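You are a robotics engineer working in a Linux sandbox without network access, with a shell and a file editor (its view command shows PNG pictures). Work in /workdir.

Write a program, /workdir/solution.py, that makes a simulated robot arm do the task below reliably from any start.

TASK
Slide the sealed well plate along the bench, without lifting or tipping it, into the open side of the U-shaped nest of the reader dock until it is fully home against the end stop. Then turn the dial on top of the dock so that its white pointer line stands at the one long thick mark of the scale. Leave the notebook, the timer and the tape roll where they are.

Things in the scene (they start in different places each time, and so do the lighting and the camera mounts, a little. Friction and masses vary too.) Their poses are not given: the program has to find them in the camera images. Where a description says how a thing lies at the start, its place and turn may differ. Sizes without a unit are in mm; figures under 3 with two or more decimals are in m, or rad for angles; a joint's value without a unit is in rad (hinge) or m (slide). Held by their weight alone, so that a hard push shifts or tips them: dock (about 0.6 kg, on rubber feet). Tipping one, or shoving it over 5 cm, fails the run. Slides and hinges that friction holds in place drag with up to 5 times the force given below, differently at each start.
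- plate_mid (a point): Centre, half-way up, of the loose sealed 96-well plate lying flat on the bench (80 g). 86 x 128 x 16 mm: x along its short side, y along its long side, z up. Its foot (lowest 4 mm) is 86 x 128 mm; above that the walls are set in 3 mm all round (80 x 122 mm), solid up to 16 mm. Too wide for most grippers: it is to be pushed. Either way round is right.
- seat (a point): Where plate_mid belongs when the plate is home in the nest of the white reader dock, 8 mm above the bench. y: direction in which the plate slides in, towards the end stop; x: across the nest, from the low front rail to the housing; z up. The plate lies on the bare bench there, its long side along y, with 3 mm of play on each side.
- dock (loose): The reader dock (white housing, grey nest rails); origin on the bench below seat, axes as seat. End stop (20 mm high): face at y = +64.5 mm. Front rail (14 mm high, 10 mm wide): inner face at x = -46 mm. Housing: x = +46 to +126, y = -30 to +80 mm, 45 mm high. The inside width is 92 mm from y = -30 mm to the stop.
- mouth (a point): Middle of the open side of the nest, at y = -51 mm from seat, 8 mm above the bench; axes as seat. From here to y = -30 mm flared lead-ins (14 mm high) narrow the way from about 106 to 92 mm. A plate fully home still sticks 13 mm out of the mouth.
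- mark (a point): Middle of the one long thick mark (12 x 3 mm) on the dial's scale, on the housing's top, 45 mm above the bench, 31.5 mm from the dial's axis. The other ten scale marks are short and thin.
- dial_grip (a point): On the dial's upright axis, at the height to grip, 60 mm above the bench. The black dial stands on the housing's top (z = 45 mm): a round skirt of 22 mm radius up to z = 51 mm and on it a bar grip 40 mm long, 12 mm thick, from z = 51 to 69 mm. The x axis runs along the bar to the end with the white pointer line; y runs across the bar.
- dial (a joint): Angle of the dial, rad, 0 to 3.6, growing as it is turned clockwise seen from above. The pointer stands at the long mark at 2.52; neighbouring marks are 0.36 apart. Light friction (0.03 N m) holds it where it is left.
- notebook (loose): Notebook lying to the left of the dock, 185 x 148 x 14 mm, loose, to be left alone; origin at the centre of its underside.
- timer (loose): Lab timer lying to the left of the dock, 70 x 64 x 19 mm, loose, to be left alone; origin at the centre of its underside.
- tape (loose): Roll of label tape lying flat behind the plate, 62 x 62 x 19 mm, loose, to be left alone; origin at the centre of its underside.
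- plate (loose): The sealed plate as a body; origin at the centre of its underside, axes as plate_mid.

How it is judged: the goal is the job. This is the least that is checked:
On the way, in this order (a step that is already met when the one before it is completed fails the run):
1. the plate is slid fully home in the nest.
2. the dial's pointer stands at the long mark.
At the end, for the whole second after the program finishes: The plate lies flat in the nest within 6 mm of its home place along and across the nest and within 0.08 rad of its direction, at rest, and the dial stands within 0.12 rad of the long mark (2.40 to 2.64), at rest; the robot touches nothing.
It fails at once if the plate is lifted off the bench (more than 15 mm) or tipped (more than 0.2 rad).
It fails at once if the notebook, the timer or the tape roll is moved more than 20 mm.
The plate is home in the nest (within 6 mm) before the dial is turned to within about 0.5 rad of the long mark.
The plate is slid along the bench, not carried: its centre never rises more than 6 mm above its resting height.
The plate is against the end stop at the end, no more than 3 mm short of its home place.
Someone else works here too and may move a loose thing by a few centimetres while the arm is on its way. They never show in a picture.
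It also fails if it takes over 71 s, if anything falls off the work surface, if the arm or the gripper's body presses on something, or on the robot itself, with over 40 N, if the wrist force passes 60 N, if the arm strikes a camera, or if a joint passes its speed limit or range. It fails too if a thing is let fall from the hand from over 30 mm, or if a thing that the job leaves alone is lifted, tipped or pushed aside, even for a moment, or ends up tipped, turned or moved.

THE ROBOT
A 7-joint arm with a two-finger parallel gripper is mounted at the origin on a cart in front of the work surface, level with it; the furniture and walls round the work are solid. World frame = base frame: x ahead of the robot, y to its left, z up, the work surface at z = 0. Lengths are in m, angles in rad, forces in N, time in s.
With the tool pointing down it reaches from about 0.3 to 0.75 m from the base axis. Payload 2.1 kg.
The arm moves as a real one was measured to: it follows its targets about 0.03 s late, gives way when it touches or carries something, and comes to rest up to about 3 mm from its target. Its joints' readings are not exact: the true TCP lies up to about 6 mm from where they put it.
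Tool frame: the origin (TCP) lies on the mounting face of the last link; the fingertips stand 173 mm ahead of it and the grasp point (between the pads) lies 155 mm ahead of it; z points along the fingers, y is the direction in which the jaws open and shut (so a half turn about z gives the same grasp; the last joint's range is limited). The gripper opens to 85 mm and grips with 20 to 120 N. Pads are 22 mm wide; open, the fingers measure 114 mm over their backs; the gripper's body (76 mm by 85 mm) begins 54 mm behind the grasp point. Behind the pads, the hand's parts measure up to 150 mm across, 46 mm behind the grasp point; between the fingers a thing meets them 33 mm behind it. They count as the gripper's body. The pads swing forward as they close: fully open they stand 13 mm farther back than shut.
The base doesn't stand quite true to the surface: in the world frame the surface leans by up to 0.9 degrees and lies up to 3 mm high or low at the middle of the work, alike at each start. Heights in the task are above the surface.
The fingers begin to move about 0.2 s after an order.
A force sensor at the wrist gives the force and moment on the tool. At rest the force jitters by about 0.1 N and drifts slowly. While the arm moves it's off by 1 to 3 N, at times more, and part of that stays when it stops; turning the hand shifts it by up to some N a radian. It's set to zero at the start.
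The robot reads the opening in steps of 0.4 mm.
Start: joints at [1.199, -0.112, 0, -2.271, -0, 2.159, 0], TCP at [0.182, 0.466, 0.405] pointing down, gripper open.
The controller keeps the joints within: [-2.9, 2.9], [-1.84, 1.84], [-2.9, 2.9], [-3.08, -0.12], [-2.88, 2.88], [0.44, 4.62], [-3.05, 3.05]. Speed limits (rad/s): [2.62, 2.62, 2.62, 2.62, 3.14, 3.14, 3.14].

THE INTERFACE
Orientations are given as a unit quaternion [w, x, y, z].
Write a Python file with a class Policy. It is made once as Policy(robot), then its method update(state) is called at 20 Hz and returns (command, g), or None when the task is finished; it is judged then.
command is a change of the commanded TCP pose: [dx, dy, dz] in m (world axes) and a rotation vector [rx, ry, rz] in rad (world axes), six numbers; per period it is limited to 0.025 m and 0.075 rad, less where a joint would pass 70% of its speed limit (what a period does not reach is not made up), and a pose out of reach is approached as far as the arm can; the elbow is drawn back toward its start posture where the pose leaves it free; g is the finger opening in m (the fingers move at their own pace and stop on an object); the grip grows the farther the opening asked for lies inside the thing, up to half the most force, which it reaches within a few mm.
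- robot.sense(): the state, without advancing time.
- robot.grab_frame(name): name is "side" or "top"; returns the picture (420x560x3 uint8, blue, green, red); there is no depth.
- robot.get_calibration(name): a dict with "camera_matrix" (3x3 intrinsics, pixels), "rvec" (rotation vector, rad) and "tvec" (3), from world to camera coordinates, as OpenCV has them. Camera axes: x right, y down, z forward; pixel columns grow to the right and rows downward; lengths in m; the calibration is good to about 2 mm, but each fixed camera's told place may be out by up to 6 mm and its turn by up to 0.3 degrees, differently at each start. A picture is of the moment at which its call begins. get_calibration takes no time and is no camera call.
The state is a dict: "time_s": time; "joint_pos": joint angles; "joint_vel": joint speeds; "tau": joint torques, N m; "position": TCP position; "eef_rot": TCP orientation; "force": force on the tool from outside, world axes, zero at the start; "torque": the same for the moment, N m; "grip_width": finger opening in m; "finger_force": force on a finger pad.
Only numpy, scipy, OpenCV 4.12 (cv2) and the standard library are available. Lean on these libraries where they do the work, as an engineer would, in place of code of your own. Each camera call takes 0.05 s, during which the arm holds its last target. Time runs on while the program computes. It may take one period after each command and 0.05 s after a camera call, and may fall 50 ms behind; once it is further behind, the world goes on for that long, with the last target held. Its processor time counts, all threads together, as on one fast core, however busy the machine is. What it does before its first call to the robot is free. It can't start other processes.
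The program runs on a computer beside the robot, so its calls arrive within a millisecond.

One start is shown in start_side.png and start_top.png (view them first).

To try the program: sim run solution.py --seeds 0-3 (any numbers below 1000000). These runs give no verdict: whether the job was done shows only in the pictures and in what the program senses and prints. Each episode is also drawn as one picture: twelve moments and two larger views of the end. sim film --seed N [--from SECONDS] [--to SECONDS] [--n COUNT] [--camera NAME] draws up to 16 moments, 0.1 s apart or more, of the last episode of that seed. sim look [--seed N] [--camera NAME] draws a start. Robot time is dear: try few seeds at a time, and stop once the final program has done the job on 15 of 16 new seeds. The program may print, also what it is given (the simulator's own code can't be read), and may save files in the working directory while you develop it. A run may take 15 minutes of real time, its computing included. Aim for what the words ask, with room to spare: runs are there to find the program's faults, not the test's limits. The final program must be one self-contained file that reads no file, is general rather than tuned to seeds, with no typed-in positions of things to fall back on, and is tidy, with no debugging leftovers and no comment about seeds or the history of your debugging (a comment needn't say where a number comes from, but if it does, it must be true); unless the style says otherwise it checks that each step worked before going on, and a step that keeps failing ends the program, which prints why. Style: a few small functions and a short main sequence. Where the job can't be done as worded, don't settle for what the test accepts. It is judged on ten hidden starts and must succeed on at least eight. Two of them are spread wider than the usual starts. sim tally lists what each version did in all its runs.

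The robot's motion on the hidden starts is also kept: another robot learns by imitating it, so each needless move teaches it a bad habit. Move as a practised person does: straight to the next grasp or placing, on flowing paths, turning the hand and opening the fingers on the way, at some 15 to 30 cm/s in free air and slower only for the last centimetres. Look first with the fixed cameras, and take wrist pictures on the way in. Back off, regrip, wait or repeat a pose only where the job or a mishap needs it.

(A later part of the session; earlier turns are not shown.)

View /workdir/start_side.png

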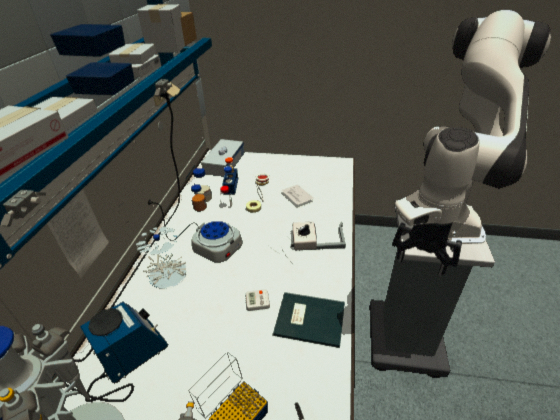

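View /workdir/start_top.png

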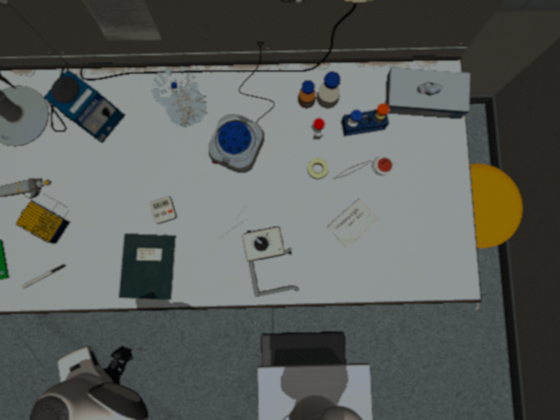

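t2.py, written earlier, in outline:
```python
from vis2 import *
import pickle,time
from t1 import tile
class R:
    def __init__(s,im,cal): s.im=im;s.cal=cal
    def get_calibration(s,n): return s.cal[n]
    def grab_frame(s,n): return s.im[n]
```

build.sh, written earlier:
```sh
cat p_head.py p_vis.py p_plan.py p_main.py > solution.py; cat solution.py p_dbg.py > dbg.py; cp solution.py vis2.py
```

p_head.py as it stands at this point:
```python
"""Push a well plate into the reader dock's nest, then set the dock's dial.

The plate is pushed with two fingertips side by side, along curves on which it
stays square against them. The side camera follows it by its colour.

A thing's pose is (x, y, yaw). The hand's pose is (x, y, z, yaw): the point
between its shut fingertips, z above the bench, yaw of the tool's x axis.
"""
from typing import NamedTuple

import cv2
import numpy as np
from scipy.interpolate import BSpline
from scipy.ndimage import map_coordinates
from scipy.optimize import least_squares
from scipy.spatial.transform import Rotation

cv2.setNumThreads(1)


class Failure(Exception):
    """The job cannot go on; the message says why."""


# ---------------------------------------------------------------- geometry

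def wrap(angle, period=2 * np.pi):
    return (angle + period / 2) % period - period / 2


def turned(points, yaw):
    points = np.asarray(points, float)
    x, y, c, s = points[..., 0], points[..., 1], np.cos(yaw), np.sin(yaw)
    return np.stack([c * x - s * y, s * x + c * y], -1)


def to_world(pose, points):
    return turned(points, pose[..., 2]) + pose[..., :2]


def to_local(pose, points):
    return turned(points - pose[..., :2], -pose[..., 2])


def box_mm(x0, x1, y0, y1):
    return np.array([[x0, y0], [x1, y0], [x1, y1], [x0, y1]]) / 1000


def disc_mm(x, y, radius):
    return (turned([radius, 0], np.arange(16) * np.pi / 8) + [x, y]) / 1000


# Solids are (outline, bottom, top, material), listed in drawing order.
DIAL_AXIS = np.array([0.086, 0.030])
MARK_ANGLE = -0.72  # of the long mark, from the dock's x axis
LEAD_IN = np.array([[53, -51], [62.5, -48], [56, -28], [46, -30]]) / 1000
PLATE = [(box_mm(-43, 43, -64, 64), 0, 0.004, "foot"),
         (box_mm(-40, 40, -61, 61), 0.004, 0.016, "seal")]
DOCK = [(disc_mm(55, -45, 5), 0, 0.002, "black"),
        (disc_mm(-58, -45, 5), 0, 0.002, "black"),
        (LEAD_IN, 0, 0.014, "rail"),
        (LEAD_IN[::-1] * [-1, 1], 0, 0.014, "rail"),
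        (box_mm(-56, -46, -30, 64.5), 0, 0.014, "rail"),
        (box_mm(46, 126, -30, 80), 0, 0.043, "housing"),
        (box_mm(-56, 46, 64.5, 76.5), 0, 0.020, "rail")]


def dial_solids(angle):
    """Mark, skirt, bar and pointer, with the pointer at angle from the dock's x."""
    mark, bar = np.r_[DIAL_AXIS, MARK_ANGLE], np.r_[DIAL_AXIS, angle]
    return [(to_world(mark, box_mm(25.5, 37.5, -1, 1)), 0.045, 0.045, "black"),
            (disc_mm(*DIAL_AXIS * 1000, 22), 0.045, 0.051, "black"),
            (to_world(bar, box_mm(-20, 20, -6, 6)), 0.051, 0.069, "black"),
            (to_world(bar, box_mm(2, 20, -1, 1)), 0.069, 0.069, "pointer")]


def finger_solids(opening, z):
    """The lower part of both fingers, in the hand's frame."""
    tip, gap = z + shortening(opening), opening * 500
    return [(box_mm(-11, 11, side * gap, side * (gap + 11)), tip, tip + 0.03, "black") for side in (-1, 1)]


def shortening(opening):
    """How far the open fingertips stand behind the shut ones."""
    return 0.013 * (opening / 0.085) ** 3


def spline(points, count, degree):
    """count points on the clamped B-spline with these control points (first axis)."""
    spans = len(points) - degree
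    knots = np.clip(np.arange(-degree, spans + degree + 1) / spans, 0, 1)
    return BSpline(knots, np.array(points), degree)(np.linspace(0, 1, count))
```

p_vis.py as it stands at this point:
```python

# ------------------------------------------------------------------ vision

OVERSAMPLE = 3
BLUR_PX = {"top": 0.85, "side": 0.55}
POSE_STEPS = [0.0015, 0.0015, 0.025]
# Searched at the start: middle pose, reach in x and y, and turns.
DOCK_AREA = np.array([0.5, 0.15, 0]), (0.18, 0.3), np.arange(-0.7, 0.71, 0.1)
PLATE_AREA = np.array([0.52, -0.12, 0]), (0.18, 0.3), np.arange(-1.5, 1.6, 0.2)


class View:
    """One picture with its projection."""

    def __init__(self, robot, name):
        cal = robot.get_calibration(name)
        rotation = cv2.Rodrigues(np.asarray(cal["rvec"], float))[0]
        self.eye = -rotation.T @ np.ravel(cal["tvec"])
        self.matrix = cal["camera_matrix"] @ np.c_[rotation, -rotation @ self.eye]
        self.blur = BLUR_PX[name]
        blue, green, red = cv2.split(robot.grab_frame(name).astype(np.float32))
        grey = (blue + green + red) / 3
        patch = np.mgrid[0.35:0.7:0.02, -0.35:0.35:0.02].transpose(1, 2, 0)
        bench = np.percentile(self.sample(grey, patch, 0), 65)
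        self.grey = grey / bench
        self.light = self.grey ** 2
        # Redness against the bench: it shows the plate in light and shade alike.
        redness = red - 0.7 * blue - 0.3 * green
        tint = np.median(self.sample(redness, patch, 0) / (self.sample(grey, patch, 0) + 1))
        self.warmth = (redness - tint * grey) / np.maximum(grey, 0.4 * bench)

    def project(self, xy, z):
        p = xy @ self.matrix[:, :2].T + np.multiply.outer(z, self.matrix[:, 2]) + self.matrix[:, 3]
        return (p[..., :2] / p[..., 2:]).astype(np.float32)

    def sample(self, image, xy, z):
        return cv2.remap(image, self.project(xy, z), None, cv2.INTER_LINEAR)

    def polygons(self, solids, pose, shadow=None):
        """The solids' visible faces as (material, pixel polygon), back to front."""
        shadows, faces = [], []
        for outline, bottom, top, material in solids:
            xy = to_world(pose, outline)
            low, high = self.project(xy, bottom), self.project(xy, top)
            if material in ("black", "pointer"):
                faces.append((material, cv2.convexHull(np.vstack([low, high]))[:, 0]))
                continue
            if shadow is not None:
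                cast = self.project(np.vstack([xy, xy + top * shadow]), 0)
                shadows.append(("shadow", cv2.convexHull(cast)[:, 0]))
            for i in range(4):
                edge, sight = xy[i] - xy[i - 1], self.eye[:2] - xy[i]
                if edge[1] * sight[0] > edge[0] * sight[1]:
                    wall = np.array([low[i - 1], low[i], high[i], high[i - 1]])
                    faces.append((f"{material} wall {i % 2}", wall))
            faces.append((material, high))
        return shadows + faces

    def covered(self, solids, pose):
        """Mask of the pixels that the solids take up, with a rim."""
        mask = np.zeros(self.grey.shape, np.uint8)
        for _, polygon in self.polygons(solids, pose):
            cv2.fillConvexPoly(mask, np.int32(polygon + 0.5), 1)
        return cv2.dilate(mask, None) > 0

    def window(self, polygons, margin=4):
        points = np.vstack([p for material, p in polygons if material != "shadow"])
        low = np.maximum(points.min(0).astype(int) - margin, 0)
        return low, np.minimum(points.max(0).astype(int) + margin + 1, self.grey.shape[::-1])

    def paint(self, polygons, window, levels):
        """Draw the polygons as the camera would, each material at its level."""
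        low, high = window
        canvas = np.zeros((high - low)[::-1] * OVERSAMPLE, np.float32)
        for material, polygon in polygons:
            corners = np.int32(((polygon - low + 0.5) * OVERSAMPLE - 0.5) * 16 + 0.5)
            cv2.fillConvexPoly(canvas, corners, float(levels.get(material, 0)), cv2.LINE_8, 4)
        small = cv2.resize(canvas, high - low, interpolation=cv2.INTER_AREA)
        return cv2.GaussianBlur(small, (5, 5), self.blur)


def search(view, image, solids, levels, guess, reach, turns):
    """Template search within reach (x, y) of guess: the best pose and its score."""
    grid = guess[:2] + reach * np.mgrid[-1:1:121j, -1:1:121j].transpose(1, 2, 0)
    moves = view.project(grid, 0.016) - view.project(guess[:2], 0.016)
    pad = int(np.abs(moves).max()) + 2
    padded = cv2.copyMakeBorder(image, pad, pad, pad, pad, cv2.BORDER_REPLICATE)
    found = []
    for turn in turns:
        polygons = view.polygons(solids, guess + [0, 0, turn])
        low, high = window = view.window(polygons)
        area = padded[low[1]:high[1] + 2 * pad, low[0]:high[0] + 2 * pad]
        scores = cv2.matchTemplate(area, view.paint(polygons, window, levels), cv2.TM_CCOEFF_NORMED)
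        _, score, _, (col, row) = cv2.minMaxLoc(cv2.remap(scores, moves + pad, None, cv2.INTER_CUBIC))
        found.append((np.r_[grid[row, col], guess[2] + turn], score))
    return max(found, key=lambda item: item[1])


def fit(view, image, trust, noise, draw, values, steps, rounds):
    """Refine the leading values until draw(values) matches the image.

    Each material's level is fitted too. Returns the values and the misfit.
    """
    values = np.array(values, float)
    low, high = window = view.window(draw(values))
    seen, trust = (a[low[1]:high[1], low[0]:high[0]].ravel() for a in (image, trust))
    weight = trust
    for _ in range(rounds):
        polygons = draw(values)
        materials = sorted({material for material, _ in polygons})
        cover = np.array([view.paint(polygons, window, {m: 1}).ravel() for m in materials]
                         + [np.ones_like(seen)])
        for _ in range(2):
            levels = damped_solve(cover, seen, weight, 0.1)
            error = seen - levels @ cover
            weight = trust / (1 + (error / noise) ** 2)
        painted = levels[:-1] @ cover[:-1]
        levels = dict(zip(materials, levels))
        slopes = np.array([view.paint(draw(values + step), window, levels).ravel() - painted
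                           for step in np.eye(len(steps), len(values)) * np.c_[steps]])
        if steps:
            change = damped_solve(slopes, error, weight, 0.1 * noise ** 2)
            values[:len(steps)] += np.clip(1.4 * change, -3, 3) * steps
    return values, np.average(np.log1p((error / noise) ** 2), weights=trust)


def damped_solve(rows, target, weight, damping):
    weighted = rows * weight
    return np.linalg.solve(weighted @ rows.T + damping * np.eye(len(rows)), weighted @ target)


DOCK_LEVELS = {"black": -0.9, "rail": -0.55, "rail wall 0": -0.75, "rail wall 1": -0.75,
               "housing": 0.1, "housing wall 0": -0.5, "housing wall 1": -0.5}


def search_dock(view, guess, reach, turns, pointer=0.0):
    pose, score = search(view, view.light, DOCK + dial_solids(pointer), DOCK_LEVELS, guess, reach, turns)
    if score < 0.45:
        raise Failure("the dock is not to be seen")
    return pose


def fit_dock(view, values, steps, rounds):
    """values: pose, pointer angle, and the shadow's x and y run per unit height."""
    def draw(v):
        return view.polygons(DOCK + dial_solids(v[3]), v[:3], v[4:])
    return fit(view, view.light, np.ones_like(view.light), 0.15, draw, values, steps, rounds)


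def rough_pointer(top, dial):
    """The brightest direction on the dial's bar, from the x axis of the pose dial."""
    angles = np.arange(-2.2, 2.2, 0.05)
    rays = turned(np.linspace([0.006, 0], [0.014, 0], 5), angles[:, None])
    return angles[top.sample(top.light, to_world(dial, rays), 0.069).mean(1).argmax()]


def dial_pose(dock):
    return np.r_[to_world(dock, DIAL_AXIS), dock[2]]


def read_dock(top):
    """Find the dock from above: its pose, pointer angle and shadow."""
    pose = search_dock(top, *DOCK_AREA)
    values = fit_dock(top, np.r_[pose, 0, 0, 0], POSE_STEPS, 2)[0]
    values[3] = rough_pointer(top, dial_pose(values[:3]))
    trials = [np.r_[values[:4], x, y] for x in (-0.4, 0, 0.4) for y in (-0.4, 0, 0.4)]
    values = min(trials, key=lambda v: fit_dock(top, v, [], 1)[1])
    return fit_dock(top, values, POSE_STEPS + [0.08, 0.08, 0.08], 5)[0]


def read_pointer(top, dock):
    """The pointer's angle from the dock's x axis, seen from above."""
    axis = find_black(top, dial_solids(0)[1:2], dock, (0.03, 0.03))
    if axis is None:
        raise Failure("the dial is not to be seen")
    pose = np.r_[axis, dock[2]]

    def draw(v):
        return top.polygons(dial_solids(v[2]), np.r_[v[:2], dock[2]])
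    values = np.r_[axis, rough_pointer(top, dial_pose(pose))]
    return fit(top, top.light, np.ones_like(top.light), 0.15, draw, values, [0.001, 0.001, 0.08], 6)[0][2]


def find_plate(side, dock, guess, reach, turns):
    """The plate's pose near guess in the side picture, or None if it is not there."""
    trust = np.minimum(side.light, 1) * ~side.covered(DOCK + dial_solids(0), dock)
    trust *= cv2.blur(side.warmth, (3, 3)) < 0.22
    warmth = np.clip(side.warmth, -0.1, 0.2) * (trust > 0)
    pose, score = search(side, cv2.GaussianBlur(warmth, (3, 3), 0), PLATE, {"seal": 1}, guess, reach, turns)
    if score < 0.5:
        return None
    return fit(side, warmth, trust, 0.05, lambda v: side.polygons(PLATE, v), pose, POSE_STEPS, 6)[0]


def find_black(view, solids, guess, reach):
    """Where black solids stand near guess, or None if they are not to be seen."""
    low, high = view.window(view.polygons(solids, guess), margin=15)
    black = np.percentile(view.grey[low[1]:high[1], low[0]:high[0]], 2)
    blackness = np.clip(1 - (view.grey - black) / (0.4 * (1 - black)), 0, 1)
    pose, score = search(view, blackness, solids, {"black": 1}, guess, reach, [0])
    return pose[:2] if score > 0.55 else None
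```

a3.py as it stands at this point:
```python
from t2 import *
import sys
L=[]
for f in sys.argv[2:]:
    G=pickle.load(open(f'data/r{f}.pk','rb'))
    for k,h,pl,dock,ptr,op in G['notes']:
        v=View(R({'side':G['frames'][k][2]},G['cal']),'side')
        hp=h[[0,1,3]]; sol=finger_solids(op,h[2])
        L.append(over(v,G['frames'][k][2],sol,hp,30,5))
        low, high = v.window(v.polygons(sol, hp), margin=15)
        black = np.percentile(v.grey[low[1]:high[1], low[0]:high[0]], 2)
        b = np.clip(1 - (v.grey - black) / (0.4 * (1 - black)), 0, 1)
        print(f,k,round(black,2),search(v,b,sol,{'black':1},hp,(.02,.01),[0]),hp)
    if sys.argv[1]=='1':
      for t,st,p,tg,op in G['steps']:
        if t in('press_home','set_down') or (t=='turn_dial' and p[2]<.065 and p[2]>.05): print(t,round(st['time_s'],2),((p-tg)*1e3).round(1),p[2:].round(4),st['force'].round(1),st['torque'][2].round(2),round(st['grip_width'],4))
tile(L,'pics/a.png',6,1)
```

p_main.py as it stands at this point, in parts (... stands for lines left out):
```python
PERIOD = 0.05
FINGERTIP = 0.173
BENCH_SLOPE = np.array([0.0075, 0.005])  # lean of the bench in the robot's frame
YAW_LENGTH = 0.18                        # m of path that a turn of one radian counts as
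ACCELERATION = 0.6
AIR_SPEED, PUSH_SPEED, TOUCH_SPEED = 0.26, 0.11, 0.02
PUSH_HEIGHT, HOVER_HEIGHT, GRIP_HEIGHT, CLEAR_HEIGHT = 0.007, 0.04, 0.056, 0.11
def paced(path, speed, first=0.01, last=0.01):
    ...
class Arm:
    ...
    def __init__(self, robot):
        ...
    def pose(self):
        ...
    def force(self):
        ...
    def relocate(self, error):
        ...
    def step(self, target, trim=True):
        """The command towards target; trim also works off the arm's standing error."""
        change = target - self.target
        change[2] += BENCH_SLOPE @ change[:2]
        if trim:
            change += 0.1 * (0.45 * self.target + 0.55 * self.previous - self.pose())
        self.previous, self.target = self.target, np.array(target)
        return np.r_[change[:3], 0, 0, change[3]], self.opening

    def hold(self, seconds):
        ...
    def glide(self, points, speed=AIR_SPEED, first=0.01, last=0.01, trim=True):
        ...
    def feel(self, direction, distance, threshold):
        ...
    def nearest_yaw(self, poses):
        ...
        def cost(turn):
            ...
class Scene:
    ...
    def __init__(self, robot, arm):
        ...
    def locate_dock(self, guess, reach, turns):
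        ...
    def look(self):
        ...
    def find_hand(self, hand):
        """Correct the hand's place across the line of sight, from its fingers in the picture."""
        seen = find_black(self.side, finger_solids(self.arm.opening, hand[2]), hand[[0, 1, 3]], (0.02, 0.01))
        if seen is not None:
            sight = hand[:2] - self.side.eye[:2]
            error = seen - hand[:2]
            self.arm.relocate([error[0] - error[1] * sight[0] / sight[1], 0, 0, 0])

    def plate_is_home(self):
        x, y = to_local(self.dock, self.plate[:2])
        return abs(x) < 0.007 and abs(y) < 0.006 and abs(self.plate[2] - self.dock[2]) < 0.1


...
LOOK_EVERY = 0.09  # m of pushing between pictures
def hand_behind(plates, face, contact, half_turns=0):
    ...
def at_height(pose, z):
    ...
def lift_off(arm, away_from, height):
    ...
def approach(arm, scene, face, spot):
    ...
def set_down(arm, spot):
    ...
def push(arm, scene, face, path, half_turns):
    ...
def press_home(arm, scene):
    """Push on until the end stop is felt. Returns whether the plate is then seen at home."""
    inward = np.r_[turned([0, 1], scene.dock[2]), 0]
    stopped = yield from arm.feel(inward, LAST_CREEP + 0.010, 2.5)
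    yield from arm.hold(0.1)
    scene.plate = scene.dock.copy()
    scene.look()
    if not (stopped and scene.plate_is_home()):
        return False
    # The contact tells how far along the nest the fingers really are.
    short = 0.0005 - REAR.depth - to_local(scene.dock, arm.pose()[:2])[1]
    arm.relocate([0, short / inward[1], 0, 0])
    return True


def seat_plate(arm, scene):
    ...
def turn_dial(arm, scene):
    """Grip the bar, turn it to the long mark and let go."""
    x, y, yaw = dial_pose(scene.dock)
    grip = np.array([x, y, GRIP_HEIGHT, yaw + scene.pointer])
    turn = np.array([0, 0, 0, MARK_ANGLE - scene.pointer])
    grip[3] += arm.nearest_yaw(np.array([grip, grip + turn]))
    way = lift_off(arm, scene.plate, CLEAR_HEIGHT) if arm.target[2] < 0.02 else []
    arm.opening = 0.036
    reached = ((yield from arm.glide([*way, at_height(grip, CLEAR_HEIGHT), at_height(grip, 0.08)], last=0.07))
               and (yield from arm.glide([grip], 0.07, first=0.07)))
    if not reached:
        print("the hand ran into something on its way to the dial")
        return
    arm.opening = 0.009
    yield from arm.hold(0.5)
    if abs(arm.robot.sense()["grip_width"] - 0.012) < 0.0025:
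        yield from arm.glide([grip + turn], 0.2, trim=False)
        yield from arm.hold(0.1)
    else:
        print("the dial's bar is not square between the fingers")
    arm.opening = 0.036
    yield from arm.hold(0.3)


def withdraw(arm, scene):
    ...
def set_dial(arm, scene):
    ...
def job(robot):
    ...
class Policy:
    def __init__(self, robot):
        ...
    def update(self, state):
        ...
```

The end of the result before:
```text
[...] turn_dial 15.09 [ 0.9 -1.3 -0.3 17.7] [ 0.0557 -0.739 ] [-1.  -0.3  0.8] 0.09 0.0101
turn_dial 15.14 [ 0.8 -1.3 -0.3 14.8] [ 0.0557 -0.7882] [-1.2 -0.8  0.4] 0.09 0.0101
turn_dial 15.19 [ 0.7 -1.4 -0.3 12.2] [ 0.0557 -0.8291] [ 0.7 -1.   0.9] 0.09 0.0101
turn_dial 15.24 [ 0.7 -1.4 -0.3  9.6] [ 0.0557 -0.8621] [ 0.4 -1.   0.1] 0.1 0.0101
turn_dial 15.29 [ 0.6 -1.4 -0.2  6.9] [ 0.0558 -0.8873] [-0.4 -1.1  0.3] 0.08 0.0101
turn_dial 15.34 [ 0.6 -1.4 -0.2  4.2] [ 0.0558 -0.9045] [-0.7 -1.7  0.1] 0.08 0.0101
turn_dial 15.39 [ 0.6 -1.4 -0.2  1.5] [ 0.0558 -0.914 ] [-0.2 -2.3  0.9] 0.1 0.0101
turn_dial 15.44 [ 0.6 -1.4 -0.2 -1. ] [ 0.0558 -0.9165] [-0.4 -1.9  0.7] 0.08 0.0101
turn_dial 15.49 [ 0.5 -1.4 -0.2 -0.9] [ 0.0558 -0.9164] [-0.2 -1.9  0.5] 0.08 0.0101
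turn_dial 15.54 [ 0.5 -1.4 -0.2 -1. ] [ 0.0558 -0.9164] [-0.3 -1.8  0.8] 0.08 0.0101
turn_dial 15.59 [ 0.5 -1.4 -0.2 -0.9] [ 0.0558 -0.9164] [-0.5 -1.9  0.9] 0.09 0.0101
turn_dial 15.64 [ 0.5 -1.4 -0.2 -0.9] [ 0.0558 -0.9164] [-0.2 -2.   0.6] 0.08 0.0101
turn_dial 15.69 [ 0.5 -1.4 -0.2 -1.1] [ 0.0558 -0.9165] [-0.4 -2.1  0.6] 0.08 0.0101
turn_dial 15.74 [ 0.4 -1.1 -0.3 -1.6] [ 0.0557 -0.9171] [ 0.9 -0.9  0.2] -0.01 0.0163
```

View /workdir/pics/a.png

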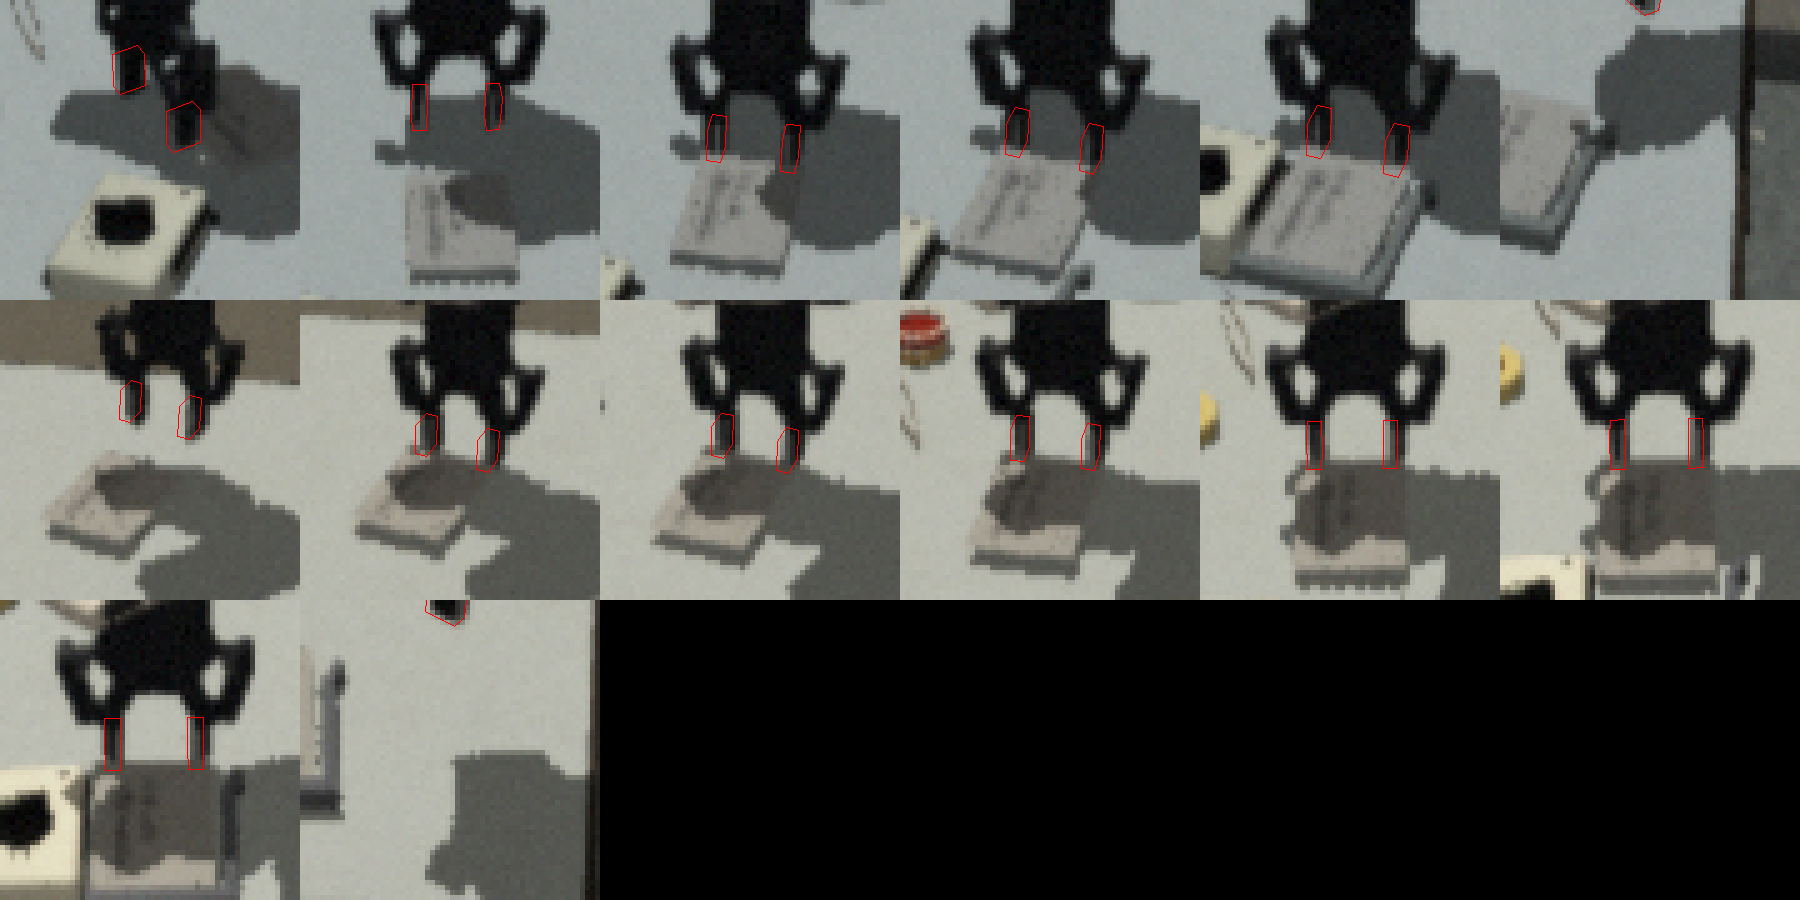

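```bash
cd /workdir; cat > a4.py <<'E'
from t2 import *
import sys
res=pickle.load(open('data/start.pk','rb'))
X,Y=np.meshgrid(np.arange(.045,-.045,-.0003),np.arange(.045,-.045,-.0003),indexing='ij'); g=np.stack([X,Y],-1)
def mk(a):
    a=np.dstack([np.clip(a*190,0,255).astype('u1')]*3); c=150
    cv2.line(a,(c,c),(int(c-200*np.sin(MARK_ANGLE)),int(c-200*np.cos(MARK_ANGLE))),(0,0,255)); cv2.circle(a,(c,c),73,(0,200,0));return a
L=[];acc=0;acc2=0;A=[]
for s in range(16):
    d=pickle.load(open(f'data/s{s:02d}.pkl','rb')); r=R({n:d[n][0] for n in('top','side')},{n:d[n+'_cal'] for n in('top','side')})
    top=View(r,'top'); v=res[s][0]
    acc=acc+top.sample(top.grey,to_world(dial_pose(v[:3]),g),.045)/16
    acc2=acc2+top.sample(top.grey,to_world(dial_pose(v[:3])+[0,0,v[3]-MARK_ANGLE],g),.069)/16
    print(s,round(v[3],3),round(read_pointer(top,v[:3])-v[3],3))
    if s<8:
        side=View(r,'side'); q=res[s][1]; P=side.polygons(DOCK+dial_solids(q[3]),q[:3],q[4:]); w=lo,hi=side.window(P)
        ms=sorted({m for m,_ in P}); seen=side.light[lo[1]:hi[1],lo[0]:hi[0]]
        C=np.array([side.paint(P,w,{m:1}).ravel() for m in ms]+[np.ones(seen.size)]); lv=damped_solve(C,seen.ravel(),1,.1); pr=(lv@C).reshape(seen.shape)
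        A.append(np.dstack([np.hstack([np.sqrt(seen)*200,np.sqrt(np.maximum(pr,0))*200,128+300*(seen-pr)])]*3))
L=[mk(acc),mk(acc2)]
for f in sys.argv[1:]:
    G=pickle.load(open(f'data/r{f}.pk','rb')); im=[x for x in G['frames'] if x[0]=='top']
    t0=View(R({'top':im[0][2]},G['cal']),'top'); v=read_dock(t0); top=View(R({'top':im[-1][2]},G['cal']),'top')
    for z in(.045,.069): L.append(mk(top.sample(top.grey,to_world(dial_pose(v[:3]),g),z)))
tile(L,'pics/a.png',6,1);tile(A,'pics/b.png',2,4)
E
python3 a4.py 2389 7426
```

View /workdir/pics/a.png

View /workdir/pics/b.png

```text
0 0.192 0.012
1 0.119 0.03
2 0.419 0.135
3 0.05 0.031
4 -0.052 0.038
5 0.582 0.101
6 0.083 0.029
7 -0.043 0.037
8 0.534 0.031
9 0.667 -0.024
10 0.231 0.038
11 -0.114 0.087
12 -0.133 0.079
13 -0.161 0.052
14 0.17 0.05
15 0.255 0.001
```

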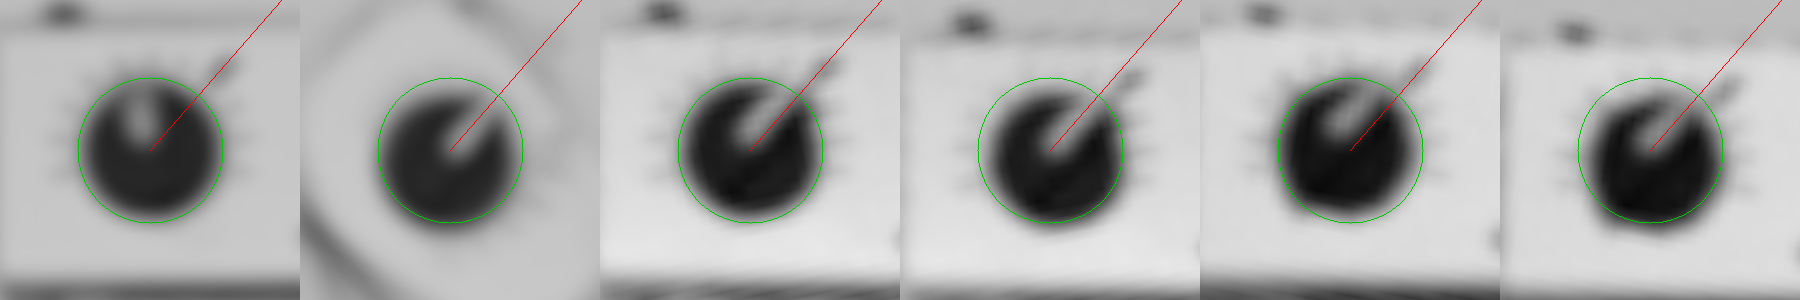

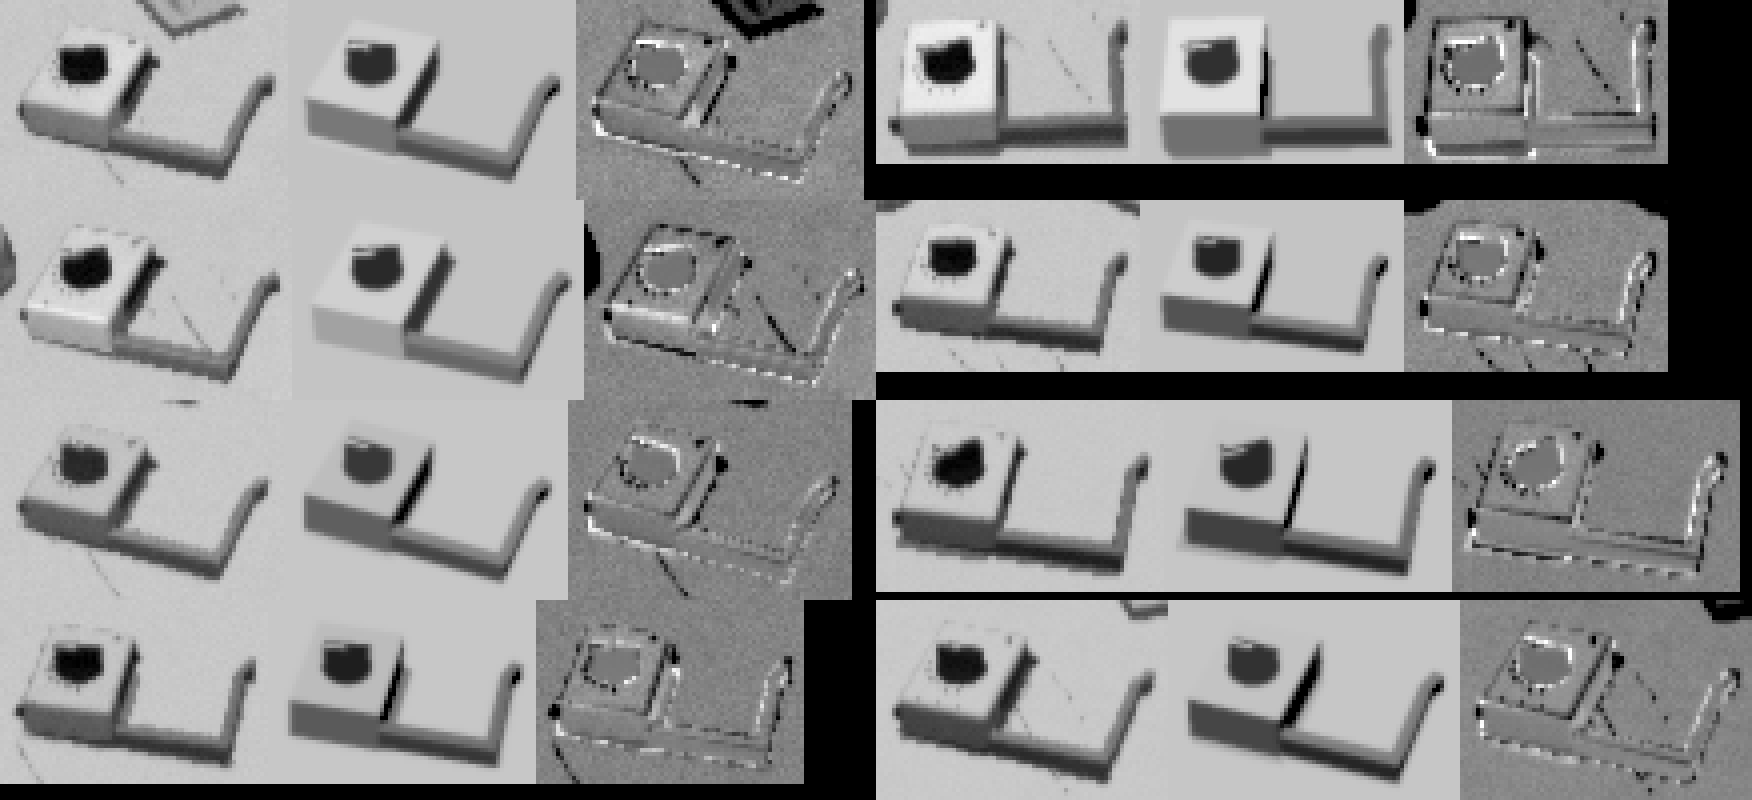

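```bash
cd /workdir; cat > opt.py <<'E'
import os; os.environ['OMP_NUM_THREADS']='1'
from t2 import *
import vis2 as M
from multiprocessing import Pool
res=pickle.load(open('data/start.pk','rb'))
V={}
for s in range(16):
    d=pickle.load(open(f'data/s{s:02d}.pkl','rb')); r=R({n:d[n][0] for n in('top','side')},{n:d[n+'_cal'] for n in('top','side')})
    V[s]=(View(r,'top'),View(r,'side'))
P=dict(bt=.85,bs=.55,hx0=46,hx1=126,hy0=-30,hy1=80,hz=43,sy1=76.5,r=22,p0=2,p1=20,pw=1,dx=86,dy=30,fx=55,fy=-45,fr=5,fx2=-58,rw=10,bw=6,bl=20,m0=25.5,m1=37.5,mw=1)
ST={k:1 for k in P}; ST.update(bt=.08,bs=.08,r=.5,pw=.4,dx=.5,dy=.5,rw=.7,bw=.5,mw=.3)
def model(p):
    a=(10-p['rw'])/2; ax=np.array([p['dx'],p['dy']])/1e3
    D=[(disc_mm(p['fx'],p['fy'],p['fr']),0,.002,'black'),(disc_mm(p['fx2'],p['fy'],p['fr']),0,.002,'black'),*M.DOCK[2:4],(box_mm(-56+a,-46-a,-30,64.5),0,.014,'rail'),(box_mm(p['hx0'],p['hx1'],p['hy0'],p['hy1']),0,p['hz']/1e3,'housing'),(box_mm(-56+a,46,64.5+a,p['sy1']),0,.02,'rail')]
    def dial(an):
        bar=np.r_[ax,an]
        return [(to_world(np.r_[ax,MARK_ANGLE],box_mm(p['m0'],p['m1'],-p['mw'],p['mw'])),.045,.045,'black'),(disc_mm(*ax*1e3,p['r']),.045,.051,'black'),(to_world(bar,box_mm(-p['bl'],p['bl'],-p['bw'],p['bw'])),.051,.069,'black'),(to_world(bar,box_mm(p['p0'],p['p1'],-p['pw'],p['pw'])),.069,.069,'pointer')]
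    return D,dial
def one(a):
    s,p,st,n=a; D,dial=model(p); out=[];c=0
    for v,b,x,steps in zip(V[s],(p['bt'],p['bs']),st,(POSE_STEPS+[.08,.08,.08],POSE_STEPS)):
        v.blur=b
        if out: x=np.r_[x[:3],out[0][3:]]
        draw=lambda q:v.polygons(D+dial(q[3]),q[:3],q[4:])
        if not hasattr(v,'w0'): v.w0=v.window(v.polygons(M.DOCK,res[s][len(out)][:3])); v.window=lambda *_,w=v.w0:w
        if n: x=fit(v,v.light,np.ones_like(v.light),.15,draw,x,steps,n)[0]
        c+=fit(v,v.light,np.ones_like(v.light),.15,draw,x,[],1)[1]; out.append(x)
    return c,out
if __name__=='__main__':
  with Pool(4) as pool:
    S=[res[s][:2] for s in range(16)]
    def ev(p,n=0):
        r=pool.map(one,[(s,p,S[s],n) for s in range(16)]); return np.mean([a[0] for a in r]),[a[1] for a in r]
    for it in range(6):
        best,S=ev(P,4)
        print(it,best,'side-top yaw',np.mean([b[2]-a[2] for a,b in S]).round(4),np.std([b[2]-a[2] for a,b in S]).round(4),{k:round(v,2) for k,v in P.items()},flush=True)
        for k in P:
            for sg in(1,-1):
                q=dict(P); q[k]+=sg*ST[k]*(1 if it<4 else .5); c,_=ev(q)
                if c<best: best,P=c,q; break
    print(np.array([np.r_[a[:4]-res[s][0][:4],b[:3]-res[s][1][:3]] for s,(a,b) in enumerate(S)])*1e3)
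E
python3 opt.py
cat > a5.py <<'E'
from t2 import *
import sys
def hand_solids(opening,z):
    tip,gap=z+shortening(opening),opening*500
    S=[(box_mm(-30,30,-38,38),z+.085,z+.12,'black')]
    for s in(-1,1):
        S+=[(box_mm(-11,11,s*(gap+1),s*(gap+13)),tip,tip+.07,'black'),(box_mm(-10,10,s*(gap+13),s*(gap+30)),tip+.05,z+.1,'black')]
    return S
L=[]
for f in sys.argv[1:]:
    G=pickle.load(open(f'data/r{f}.pk','rb'))
    for k,h,pl,dock,ptr,op in G['notes'][:-1]:
        v=View(R({'side':G['frames'][k][2]},G['cal']),'side')
        hp=h[[0,1,3]]; sol=hand_solids(op,h[2])
        low, high = v.window(v.polygons(sol, hp), margin=15)
        black = np.percentile(v.grey[low[1]:high[1], low[0]:high[0]], 2)
        b = np.clip(1 - (v.grey - black) / (0.4 * (1 - black)), 0, 1)
        p,sc=search(v,b,sol,{'black':1},hp,(.02,.015),[0]); e=p-hp; si=hp[:2]-v.eye[:2]
        print(f,k,round(black,2),round(sc,2),e*1e3,round((e[0]-e[1]*si[0]/si[1])*1e3,1))
        L.append(over(v,b*255,sol,p,45,3))
tile(L,'pics/a.png',7,1)
E
python3 a5.py 2389 7426
```

View /workdir/pics/a.png

```text
0 0.32606754838864227 side-top yaw 0.0146 0.0079 {'bt': 0.85, 'bs': 0.55, 'hx0': 46, 'hx1': 126, 'hy0': -30, 'hy1': 80, 'hz': 43, 'sy1': 76.5, 'r': 22, 'p0': 2, 'p1': 20, 'pw': 1, 'dx': 86, 'dy': 30, 'fx': 55, 'fy': -45, 'fr': 5, 'fx2': -58, 'rw': 10, 'bw': 6, 'bl': 20, 'm0': 25.5, 'm1': 37.5, 'mw': 1}
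1 0.28050720433201926 side-top yaw 0.0141 0.0067 {'bt': 0.93, 'bs': 0.63, 'hx0': 47, 'hx1': 125, 'hy0': -29, 'hy1': 79, 'hz': 42, 'sy1': 76.5, 'r': 21.5, 'p0': 1, 'p1': 19, 'pw': 1.4, 'dx': 86.5, 'dy': 30, 'fx': 54, 'fy': -46, 'fr': 6, 'fx2': -59, 'rw': 10, 'bw': 5.5, 'bl': 20, 'm0': 25.5, 'm1': 37.5, 'mw': 1.3}
2 0.27526819388817214 side-top yaw 0.015 0.0063 {'bt': 0.93, 'bs': 0.63, 'hx0': 47, 'hx1': 124, 'hy0': -29, 'hy1': 78, 'hz': 42, 'sy1': 76.5, 'r': 21.5, 'p0': 1, 'p1': 19, 'pw': 1.8, 'dx': 87.0, 'dy': 30, 'fx': 53, 'fy': -46, 'fr': 6, 'fx2': -58, 'rw': 10, 'bw': 5.0, 'bl': 20, 'm0': 25.5, 'm1': 36.5, 'mw': 1.6}
3 0.26493739075051975 side-top yaw 0.0152 0.0066 {'bt': 0.93, 'bs': 0.63, 'hx0': 48, 'hx1': 124, 'hy0': -28, 'hy1': 78, 'hz': 42, 'sy1': 75.5, 'r': 21.5, 'p0': 0, 'p1': 19, 'pw': 1.4, 'dx': 87.0, 'dy': 30, 'fx': 52, 'fy': -46, 'fr': 7, 'fx2': -58, 'rw': 10, 'bw': 4.5, 'bl': 20, 'm0': 26.5, 'm1': 36.5, 'mw': 1.6}
4 0.26193664370127917 side-top yaw 0.014 0.007 {'bt': 0.93, 'bs': 0.63, 'hx0': 48, 'hx1': 124, 'hy0': -28, 'hy1': 78, 'hz': 42, 'sy1': 75.5, 'r': 21.5, 'p0': 1, 'p1': 19, 'pw': 1.4, 'dx': 87.5, 'dy': 30, 'fx': 51, 'fy': -46, 'fr': 7, 'fx2': -57, 'rw': 10, 'bw': 4.5, 'bl': 20, 'm0': 26.5, 'm1': 36.5, 'mw': 1.6}
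5 0.2605783764047156 side-top yaw 0.0129 0.007 {'bt': 0.93, 'bs': 0.63, 'hx0': 48, 'hx1': 124.5, 'hy0': -28, 'hy1': 78, 'hz': 42, 'sy1': 75.5, 'r': 21.5, 'p0': 0.5, 'p1': 19, 'pw': 1.4, 'dx': 87.5, 'dy': 30, 'fx': 50.5, 'fy': -45.5, 'fr': 6.5, 'fx2': -57.5, 'rw': 10, 'bw': 4.25, 'bl': 20, 'm0': 27.0, 'm1': 37.0, 'mw': 1.45}
[[ -1.5584   0.1072  -0.9319  60.4077  -1.0571   0.4197   5.0568]
 [ -1.2619  -0.7088  -1.545   85.231   -0.9582  -0.0114   0.5187]
 [ -1.7722   0.1022  -1.3202  -7.3037  -1.3839   0.6021   2.6883]
 [ -1.7979   0.139   -1.6582 -22.3457  -1.5352   0.8539  -5.1097]
 [ -1.3294  -0.2969   1.141   20.0549  -0.6917   0.8205  -1.3318]
 [ -1.2618  -0.3964  -0.2302  53.7357  -1.4242  -0.6722   4.5566]
 [ -1.3957  -0.1169   0.5785  -6.3744  -0.6608   0.5698   2.8669]
 [ -1.2744  -0.5378   0.026   67.092   -0.6928   0.5915  -2.301 ]
 [ -1.6061  -0.6324  -0.5345 -19.2755  -0.759    0.8732   4.7225]
 [ -1.1343  -0.3307   4.8355 -21.6044  -0.3793  -0.0016   1.8983]
 [ -1.6632  -0.7366   1.569   64.2612  -1.3003  -0.6792   0.7918]
 [ -0.7772   0.7826  -2.1135 -24.8635  -0.9953   0.5168  -8.5583]
 [ -1.6768  -0.3262  -2.5758  48.3484  -0.6854   0.6931  -0.9297]
 [ -1.4419   0.0262  -5.8517  29.8319  -1.1366   0.8464  -2.0443]
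 [ -1.1018  -2.0794  10.7579  47.244   -0.6966  -1.6431  -0.6562]
 [ -1.2134  -0.5912   0.9434  26.7323  -1.1044  -0.1507  -2.3828]]
2389 2 0.05 0.78 [-1.6667 -3.5     0.    ] -2.3
2389 3 0.05 0.68 [-1.3333 -1.75    0.    ] -1.5
2389 4 0.05 0.73 [-0.3333 -3.5     0.    ] -0.6
2389 5 0.05 0.75 [ 0.  -4.5  0. ] -0.3
2389 6 0.05 0.78 [ 1.3333 -7.      0.    ] 0.7
7426 2 0.06 0.72 [-6.  4.  0.] -5.8
7426 3 0.06 0.67 [-5.   -5.75  0.  ] -5.5
7426 4 0.06 0.69 [ -1.6667 -10.75     0.    ] -2.9
7426 5 0.06 0.7 [-1.6667 -8.75    0.    ] -3.0
7426 6 0.06 0.71 [-3.3333 -7.75    0.    ] -4.7
7426 7 0.06 0.74 [-2.3333 -7.75    0.    ] -3.7
7426 8 0.06 0.75 [-1.6667 -3.5     0.    ] -2.3
```

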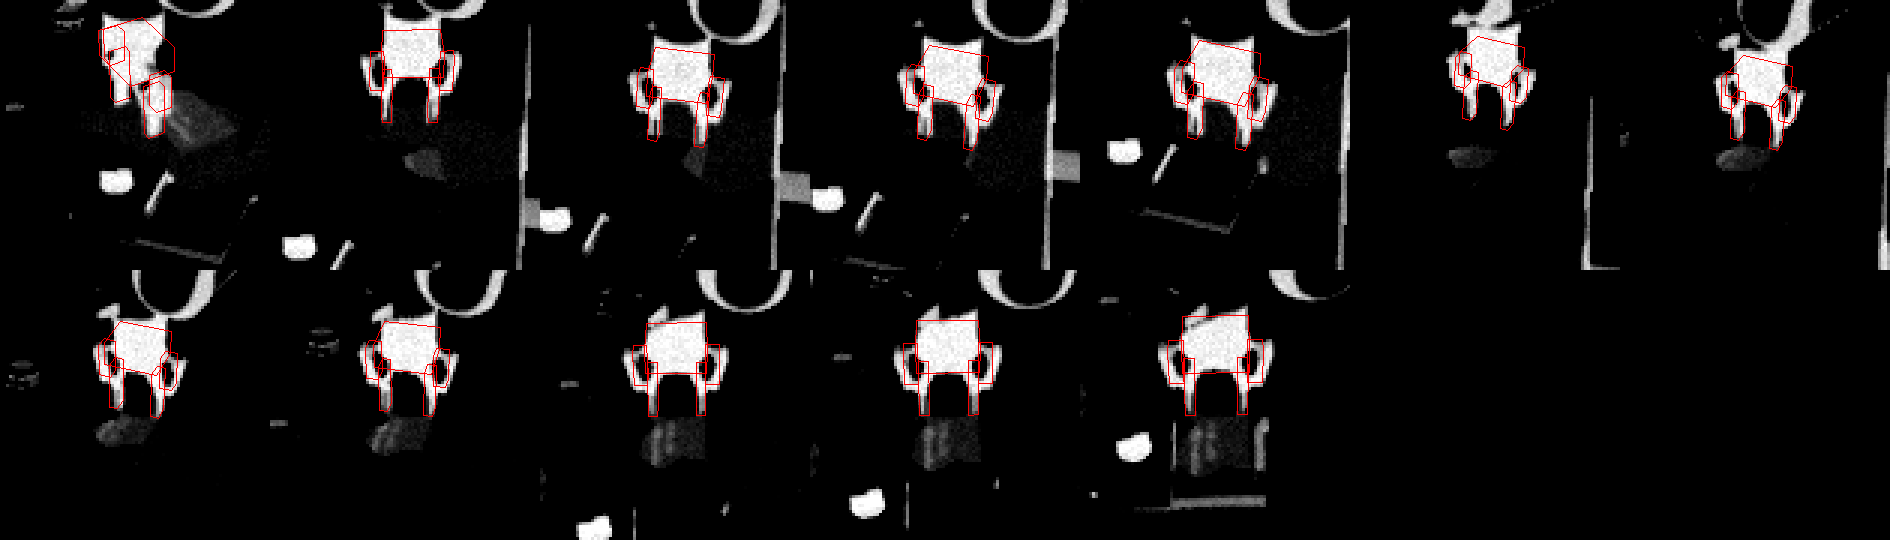

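```bash
cd /workdir; python3 - <<'E'
import re
s=open('p_head.py').read()
s=s.replace("[0.086, 0.030]","[0.087, 0.030]").replace("disc_mm(55, -45, 5)","disc_mm(51, -45, 6.5)").replace("disc_mm(-58, -45, 5)","disc_mm(-57, -45, 6.5)")
s=s.replace("box_mm(46, 126, -30, 80), 0, 0.043","box_mm(47.5, 124.5, -28.5, 78.5), 0, 0.042").replace("64.5, 76.5","64.5, 75.5")
s=s.replace("box_mm(25.5, 37.5, -1, 1)","box_mm(26.5, 37, -1.5, 1.5)").replace("1000, 22)","1000, 21.5)").replace("box_mm(-20, 20, -6, 6)","box_mm(-20, 20, -5, 5)").replace("box_mm(2, 20, -1, 1)","box_mm(0.5, 19, -1.4, 1.4)")
s=s.replace("# Solids are (outline, bottom, top, material), listed in drawing order.","# Solids are (outline, bottom, top, material), in drawing order. Those with rounded\n# edges are drawn slightly small, as they appear in the pictures.")
a=s.index("def finger_solids"); b=s.index("def shortening")
s=s[:a]+'''def hand_solids(opening, z):
    """The gripper's body, fingers and links, in the hand's frame."""
    tip, gap = z + shortening(opening), opening * 500
    solids = [(box_mm(-30, 30, -38, 38), z + 0.085, z + 0.13, "black")]
    for inner, outer, bottom, top in ((2, 14, 0, 0.06), (14, 30, 0.045, 0.055), (28, 39, 0.058, 0.098)):
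        solids += [(box_mm(-11, 11, side * (gap + inner), side * (gap + outer)), tip + bottom, tip + top, "black")
                   for side in (-1, 1)]
    return solids


'''+s[b:]
open('p_head.py','w').write(s)
s=open('p_vis.py').read().replace('"top": 0.85, "side": 0.55','"top": 0.93, "side": 0.63');open('p_vis.py','w').write(s)
s=open('p_main.py').read()
s=s.replace("finger_solids","hand_solids").replace("(0.02, 0.01))","(0.02, 0.015))").replace("from its fingers in the picture","from its outline in the picture")
s=s.replace("arm.opening = 0.009","arm.opening = 0.006").replace('''abs(arm.robot.sense()["grip_width"] - 0.012) < 0.0025''','''0.008 < arm.robot.sense()["grip_width"] < 0.014''')
s=s.replace("abs(x) < 0.007 and abs(y) < 0.006 and abs(self.plate[2] - self.dock[2]) < 0.1","abs(x) < 0.008 and y > -0.005 and abs(self.plate[2] - self.dock[2]) < 0.12")
s=s.replace("change += 0.1 *","change += 0.06 *")
open('p_main.py','w').write(s)
E
sh build.sh; sed -i '/^def hand_solids/,/return S/d' a5.py; python3 a5.py 2389 7426; sed -i 's/finger_solids/hand_solids/' a3.py
sed 's/stopped = yield from arm.feel(inward, LAST_CREEP + 0.010, 2.5)/stopped = not (yield from arm.feel(inward, LAST_CREEP + 0.011, 12))/' dbg.py > over.py; sim run over.py --seeds 2-3 | tee out.txt
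cat > a6.py <<'E'
import pickle,sys,numpy as np
np.set_printoptions(precision=1,suppress=True,linewidth=250)
for f in sys.argv[1:]:
    G=pickle.load(open(f,'rb')); S=G['steps']
    i=[k for k,s in enumerate(S) if s[0]=='press_home']
    i=list(range(i[0]-4,i[-1]+1)); print(f)
    print(' Fy ',np.array([S[k][1]['force'][1] for k in i])); print(' lag',np.array([(S[k][2]-S[k][3])[1]*1e3 for k in i]))
    g=[s for s in S if s[0]=='turn_dial' and s[1]['grip_width']<.03]
    if g: print(' gripFx',np.array([s[1]['force'][0] for s in g[::3]]),'\n gripFy',np.array([s[1]['force'][1] for s in g[::3]]),'w',round(g[10][1]['grip_width'],4),'Mz',g[15][1]['torque'][2].round(2),'zmin',min(s[2][2] for s in S if s[0]=='turn_dial' and s[4]<.04 and abs(s[3][2]-.056)<1e-4).round(4))
E
python3 a6.py $(grep -o 'data/r.*pk' out.txt)
```

```text
2389 2 0.05 0.77 [-1.3333  1.5     0.    ] -1.1
2389 3 0.05 0.81 [-0.3333 -3.      0.    ] -0.6
2389 4 0.05 0.85 [ 0.3333 -2.25    0.    ] 0.2
2389 5 0.05 0.85 [ 1.  -1.5  0. ] 0.9
2389 6 0.05 0.84 [ 1.6667 -2.      0.    ] 1.5
7426 2 0.06 0.77 [-6.   1.5  0. ] -5.9
7426 3 0.06 0.75 [-5. -6.  0.] -5.5
7426 4 0.06 0.77 [-3.  -5.5  0. ] -3.7
7426 5 0.06 0.81 [-2.3333 -5.75    0.    ] -3.2
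7426 6 0.06 0.85 [-3.3333 -4.75    0.    ] -4.2
7426 7 0.06 0.86 [-2.3333 -3.5     0.    ] -3.0
7426 8 0.06 0.85 [-2.   -2.75  0.  ] -2.5
seed 2: ran (17.27 s, 0.12 s of it while the program computed)
  peaks (forces smoothed over 0.04 s; joint_speed as a share of its limit): {'wrist_N': 8.46, 'joint_speed': 0.4}; upsets: ['plate was moved 19 mm at 2.6 s']
  printed:
         look approach True dplate [17. -9. -2.] inhand [14.1 89.8] indock [  38.  -302.8] -0.323 doff 5.7 107ms
       3.62 approach False off [6.6 3.7 0. ] 
    things lie otherwise than planned: planning again
         look approach True dplate [-0.  0.  3.] inhand [ 2.1 94.8] indock [  37.8 -302.6] -0.32 doff -0.4 91ms
       4.17 approach True off [6.2 3.7 0. ] 
       5.22 set_down True off [ 6.2  3.7 -3.5] 
         look push True dplate [ 1.  1. -6.] inhand [ 0.2 77.2] indock [  41.4 -227.4] 0.255 doff -1.4 88ms
         look push True dplate [ 1. -3. 11.] inhand [-2.6 76.6] indock [   5.3 -151.3] 0.059 doff 2.0 82ms
         look push True dplate [-2. -4. -9.] inhand [-1.8 75.4] indock [ -1.2 -99. ] -0.009 doff -0.7 109ms
       8.92 push True off [ 6.   3.7 -3.5] 0
         look press_home True dplate [ 2.  6. -4.] inhand [-1.9 73. ] indock [1.1 5.9] -0.004 doff 1.5 92ms
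      10.07 press_home True off [ 7.5 -0.8 -3.5] 
      14.42 turn_dial None off [ 7.5 -0.8 -3.5] 
      15.87 withdraw None off [ 7.5 -0.8 -3.5] 
         look  False dplate [-1.  0.  1.] inhand [134.   45.6] indock [0.1 1.9] -0.011 doff -1.6 220ms
    the pointer stands -0.097 rad past the long mark
    done: the plate is home and the dial is set
    data/r9093.pk
seed 3: ran (19.16 s, 0.31 s of it while the program computed)
  peaks (forces smoothed over 0.04 s; joint_speed as a share of its limit): {'wrist_N': 8.27, 'joint_speed': 0.36}; upsets: ['plate was moved 25 mm at 2.4 s']
  printed:
         look approach True dplate [-11.  28.   9.] inhand [53.7 20.6] indock [ -85.3 -169.1] -0.442 doff -1.7 108ms
       3.66 approach False off [-1. -4.  0.] 
    things lie otherwise than planned: planning again
         look approach True dplate [ -3.  -6. -17.] inhand [73.  -7.9] indock [ -88.5 -175.4] -0.459 doff 1.7 87ms
       4.26 approach True off [ 0.7 -4.   0. ] 
       5.26 set_down True off [ 0.7 -4.  -3.6] 
       6.36 push True off [ 0.7 -4.  -3.6] -1.5707963267948966
         look approach True dplate [ 1. -4. 11.] inhand [ 5.  91.5] indock [ -14.3 -190.9] -0.22 doff -2.6 91ms
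       8.26 approach True off [-1.9 -4.  -3.6] 
       8.76 set_down True off [-1.9 -4.  -3.6] 
         look push True dplate [-5. -7. 12.] inhand [-1.9 65.6] indock [  -8.2 -155.2] -0.075 doff -1.0 88ms
         look push True dplate [  0.  -3. -19.] inhand [-4.7 65.2] indock [  0.1 -96.5] -0.019 doff 1.4 112ms
      10.91 push True off [-1.6 -4.  -3.6] 0
         look press_home False dplate [  0.   6. -30.] inhand [-4.5 62.7] indock [-1.1  0.3] -0.026 doff 0.2 164ms
      12.06 press_home True off [ -1.4 -13.3  -3.6] 
      16.31 turn_dial None off [ -1.4 -13.3  -3.6] 
      17.76 withdraw None off [ -1.4 -13.3  -3.6] 
         look  True dplate [ 1. -1. 11.] inhand [133.9  -0.9] indock [-0.5 -0.3] -0.014 doff 0.8 86ms
    the pointer stands -0.038 rad past the long mark
    done: the plate is home and the dial is set
    data/r8624.pk
seed 2 drawn, picture: /workdir/pics/film_21_2.png
seed 3 drawn, picture: /workdir/pics/film_21_3.png
2 run
data/r9093.pk
 Fy  [-1.2 -1.  -1.   0.4  0.8  0.5 -0.2 -0.8 -0.3 -1.1 -0.6 -0.6 -0.5  0.  -0.2 -0.3 -0.9 -0.6 -0.7 -0.2 -2.4 -2.2 -2.9 -2.9 -3.7 -3.1]
 lag [-4.4 -3.7 -2.2 -0.2  1.3  1.5  0.4 -0.7 -1.5 -1.9 -1.9 -1.6 -1.3 -1.1 -1.1 -1.3 -1.4 -1.6 -1.6 -1.5 -1.6 -2.3 -3.1 -3.6 -3.7 -2.7]
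 gripFx [ 0.1 -0.5  1.   0.5  0.6  1.3  1.2  0.9  0.6  0.1  0.4  0.3 -0.  -0. ] 
 gripFy [ 0.1 -1.  -0.6  1.1  0.5 -0.   1.1  0.3 -1.1  0.5  0.3 -0.4 -0.2 -0.2] w 0.0101 Mz 0.11 zmin 0.0533
data/r8624.pk
 Fy  [-0.7 -0.3  1.   1.4  0.7  0.7  0.1 -0.5 -0.7 -0.4 -0.3 -0.5 -0.2 -0.3 -0.2 -0.8 -0.4 -0.6 -1.8 -2.3 -2.  -2.7 -2.6 -2.8 -3.  -1.7]
 lag [-4.1 -3.6 -2.1  0.   1.8  1.9  0.6 -0.9 -1.8 -2.  -1.8 -1.5 -1.3 -1.2 -1.2 -1.4 -1.5 -1.6 -1.7 -2.2 -2.8 -3.4 -3.6 -3.5 -3.3 -2.3]
 gripFx [-0.2 -0.4  0.3  0.8 -0.6 -0.8 -0.7 -0.3 -1.8 -1.1 -1.3] 
 gripFy [-0.3 -0.   0.4  0.7 -0.4 -0.1 -1.7 -2.2 -2.2 -2.1 -2. ] w 0.0101 Mz 0.08 zmin 0.0536
```

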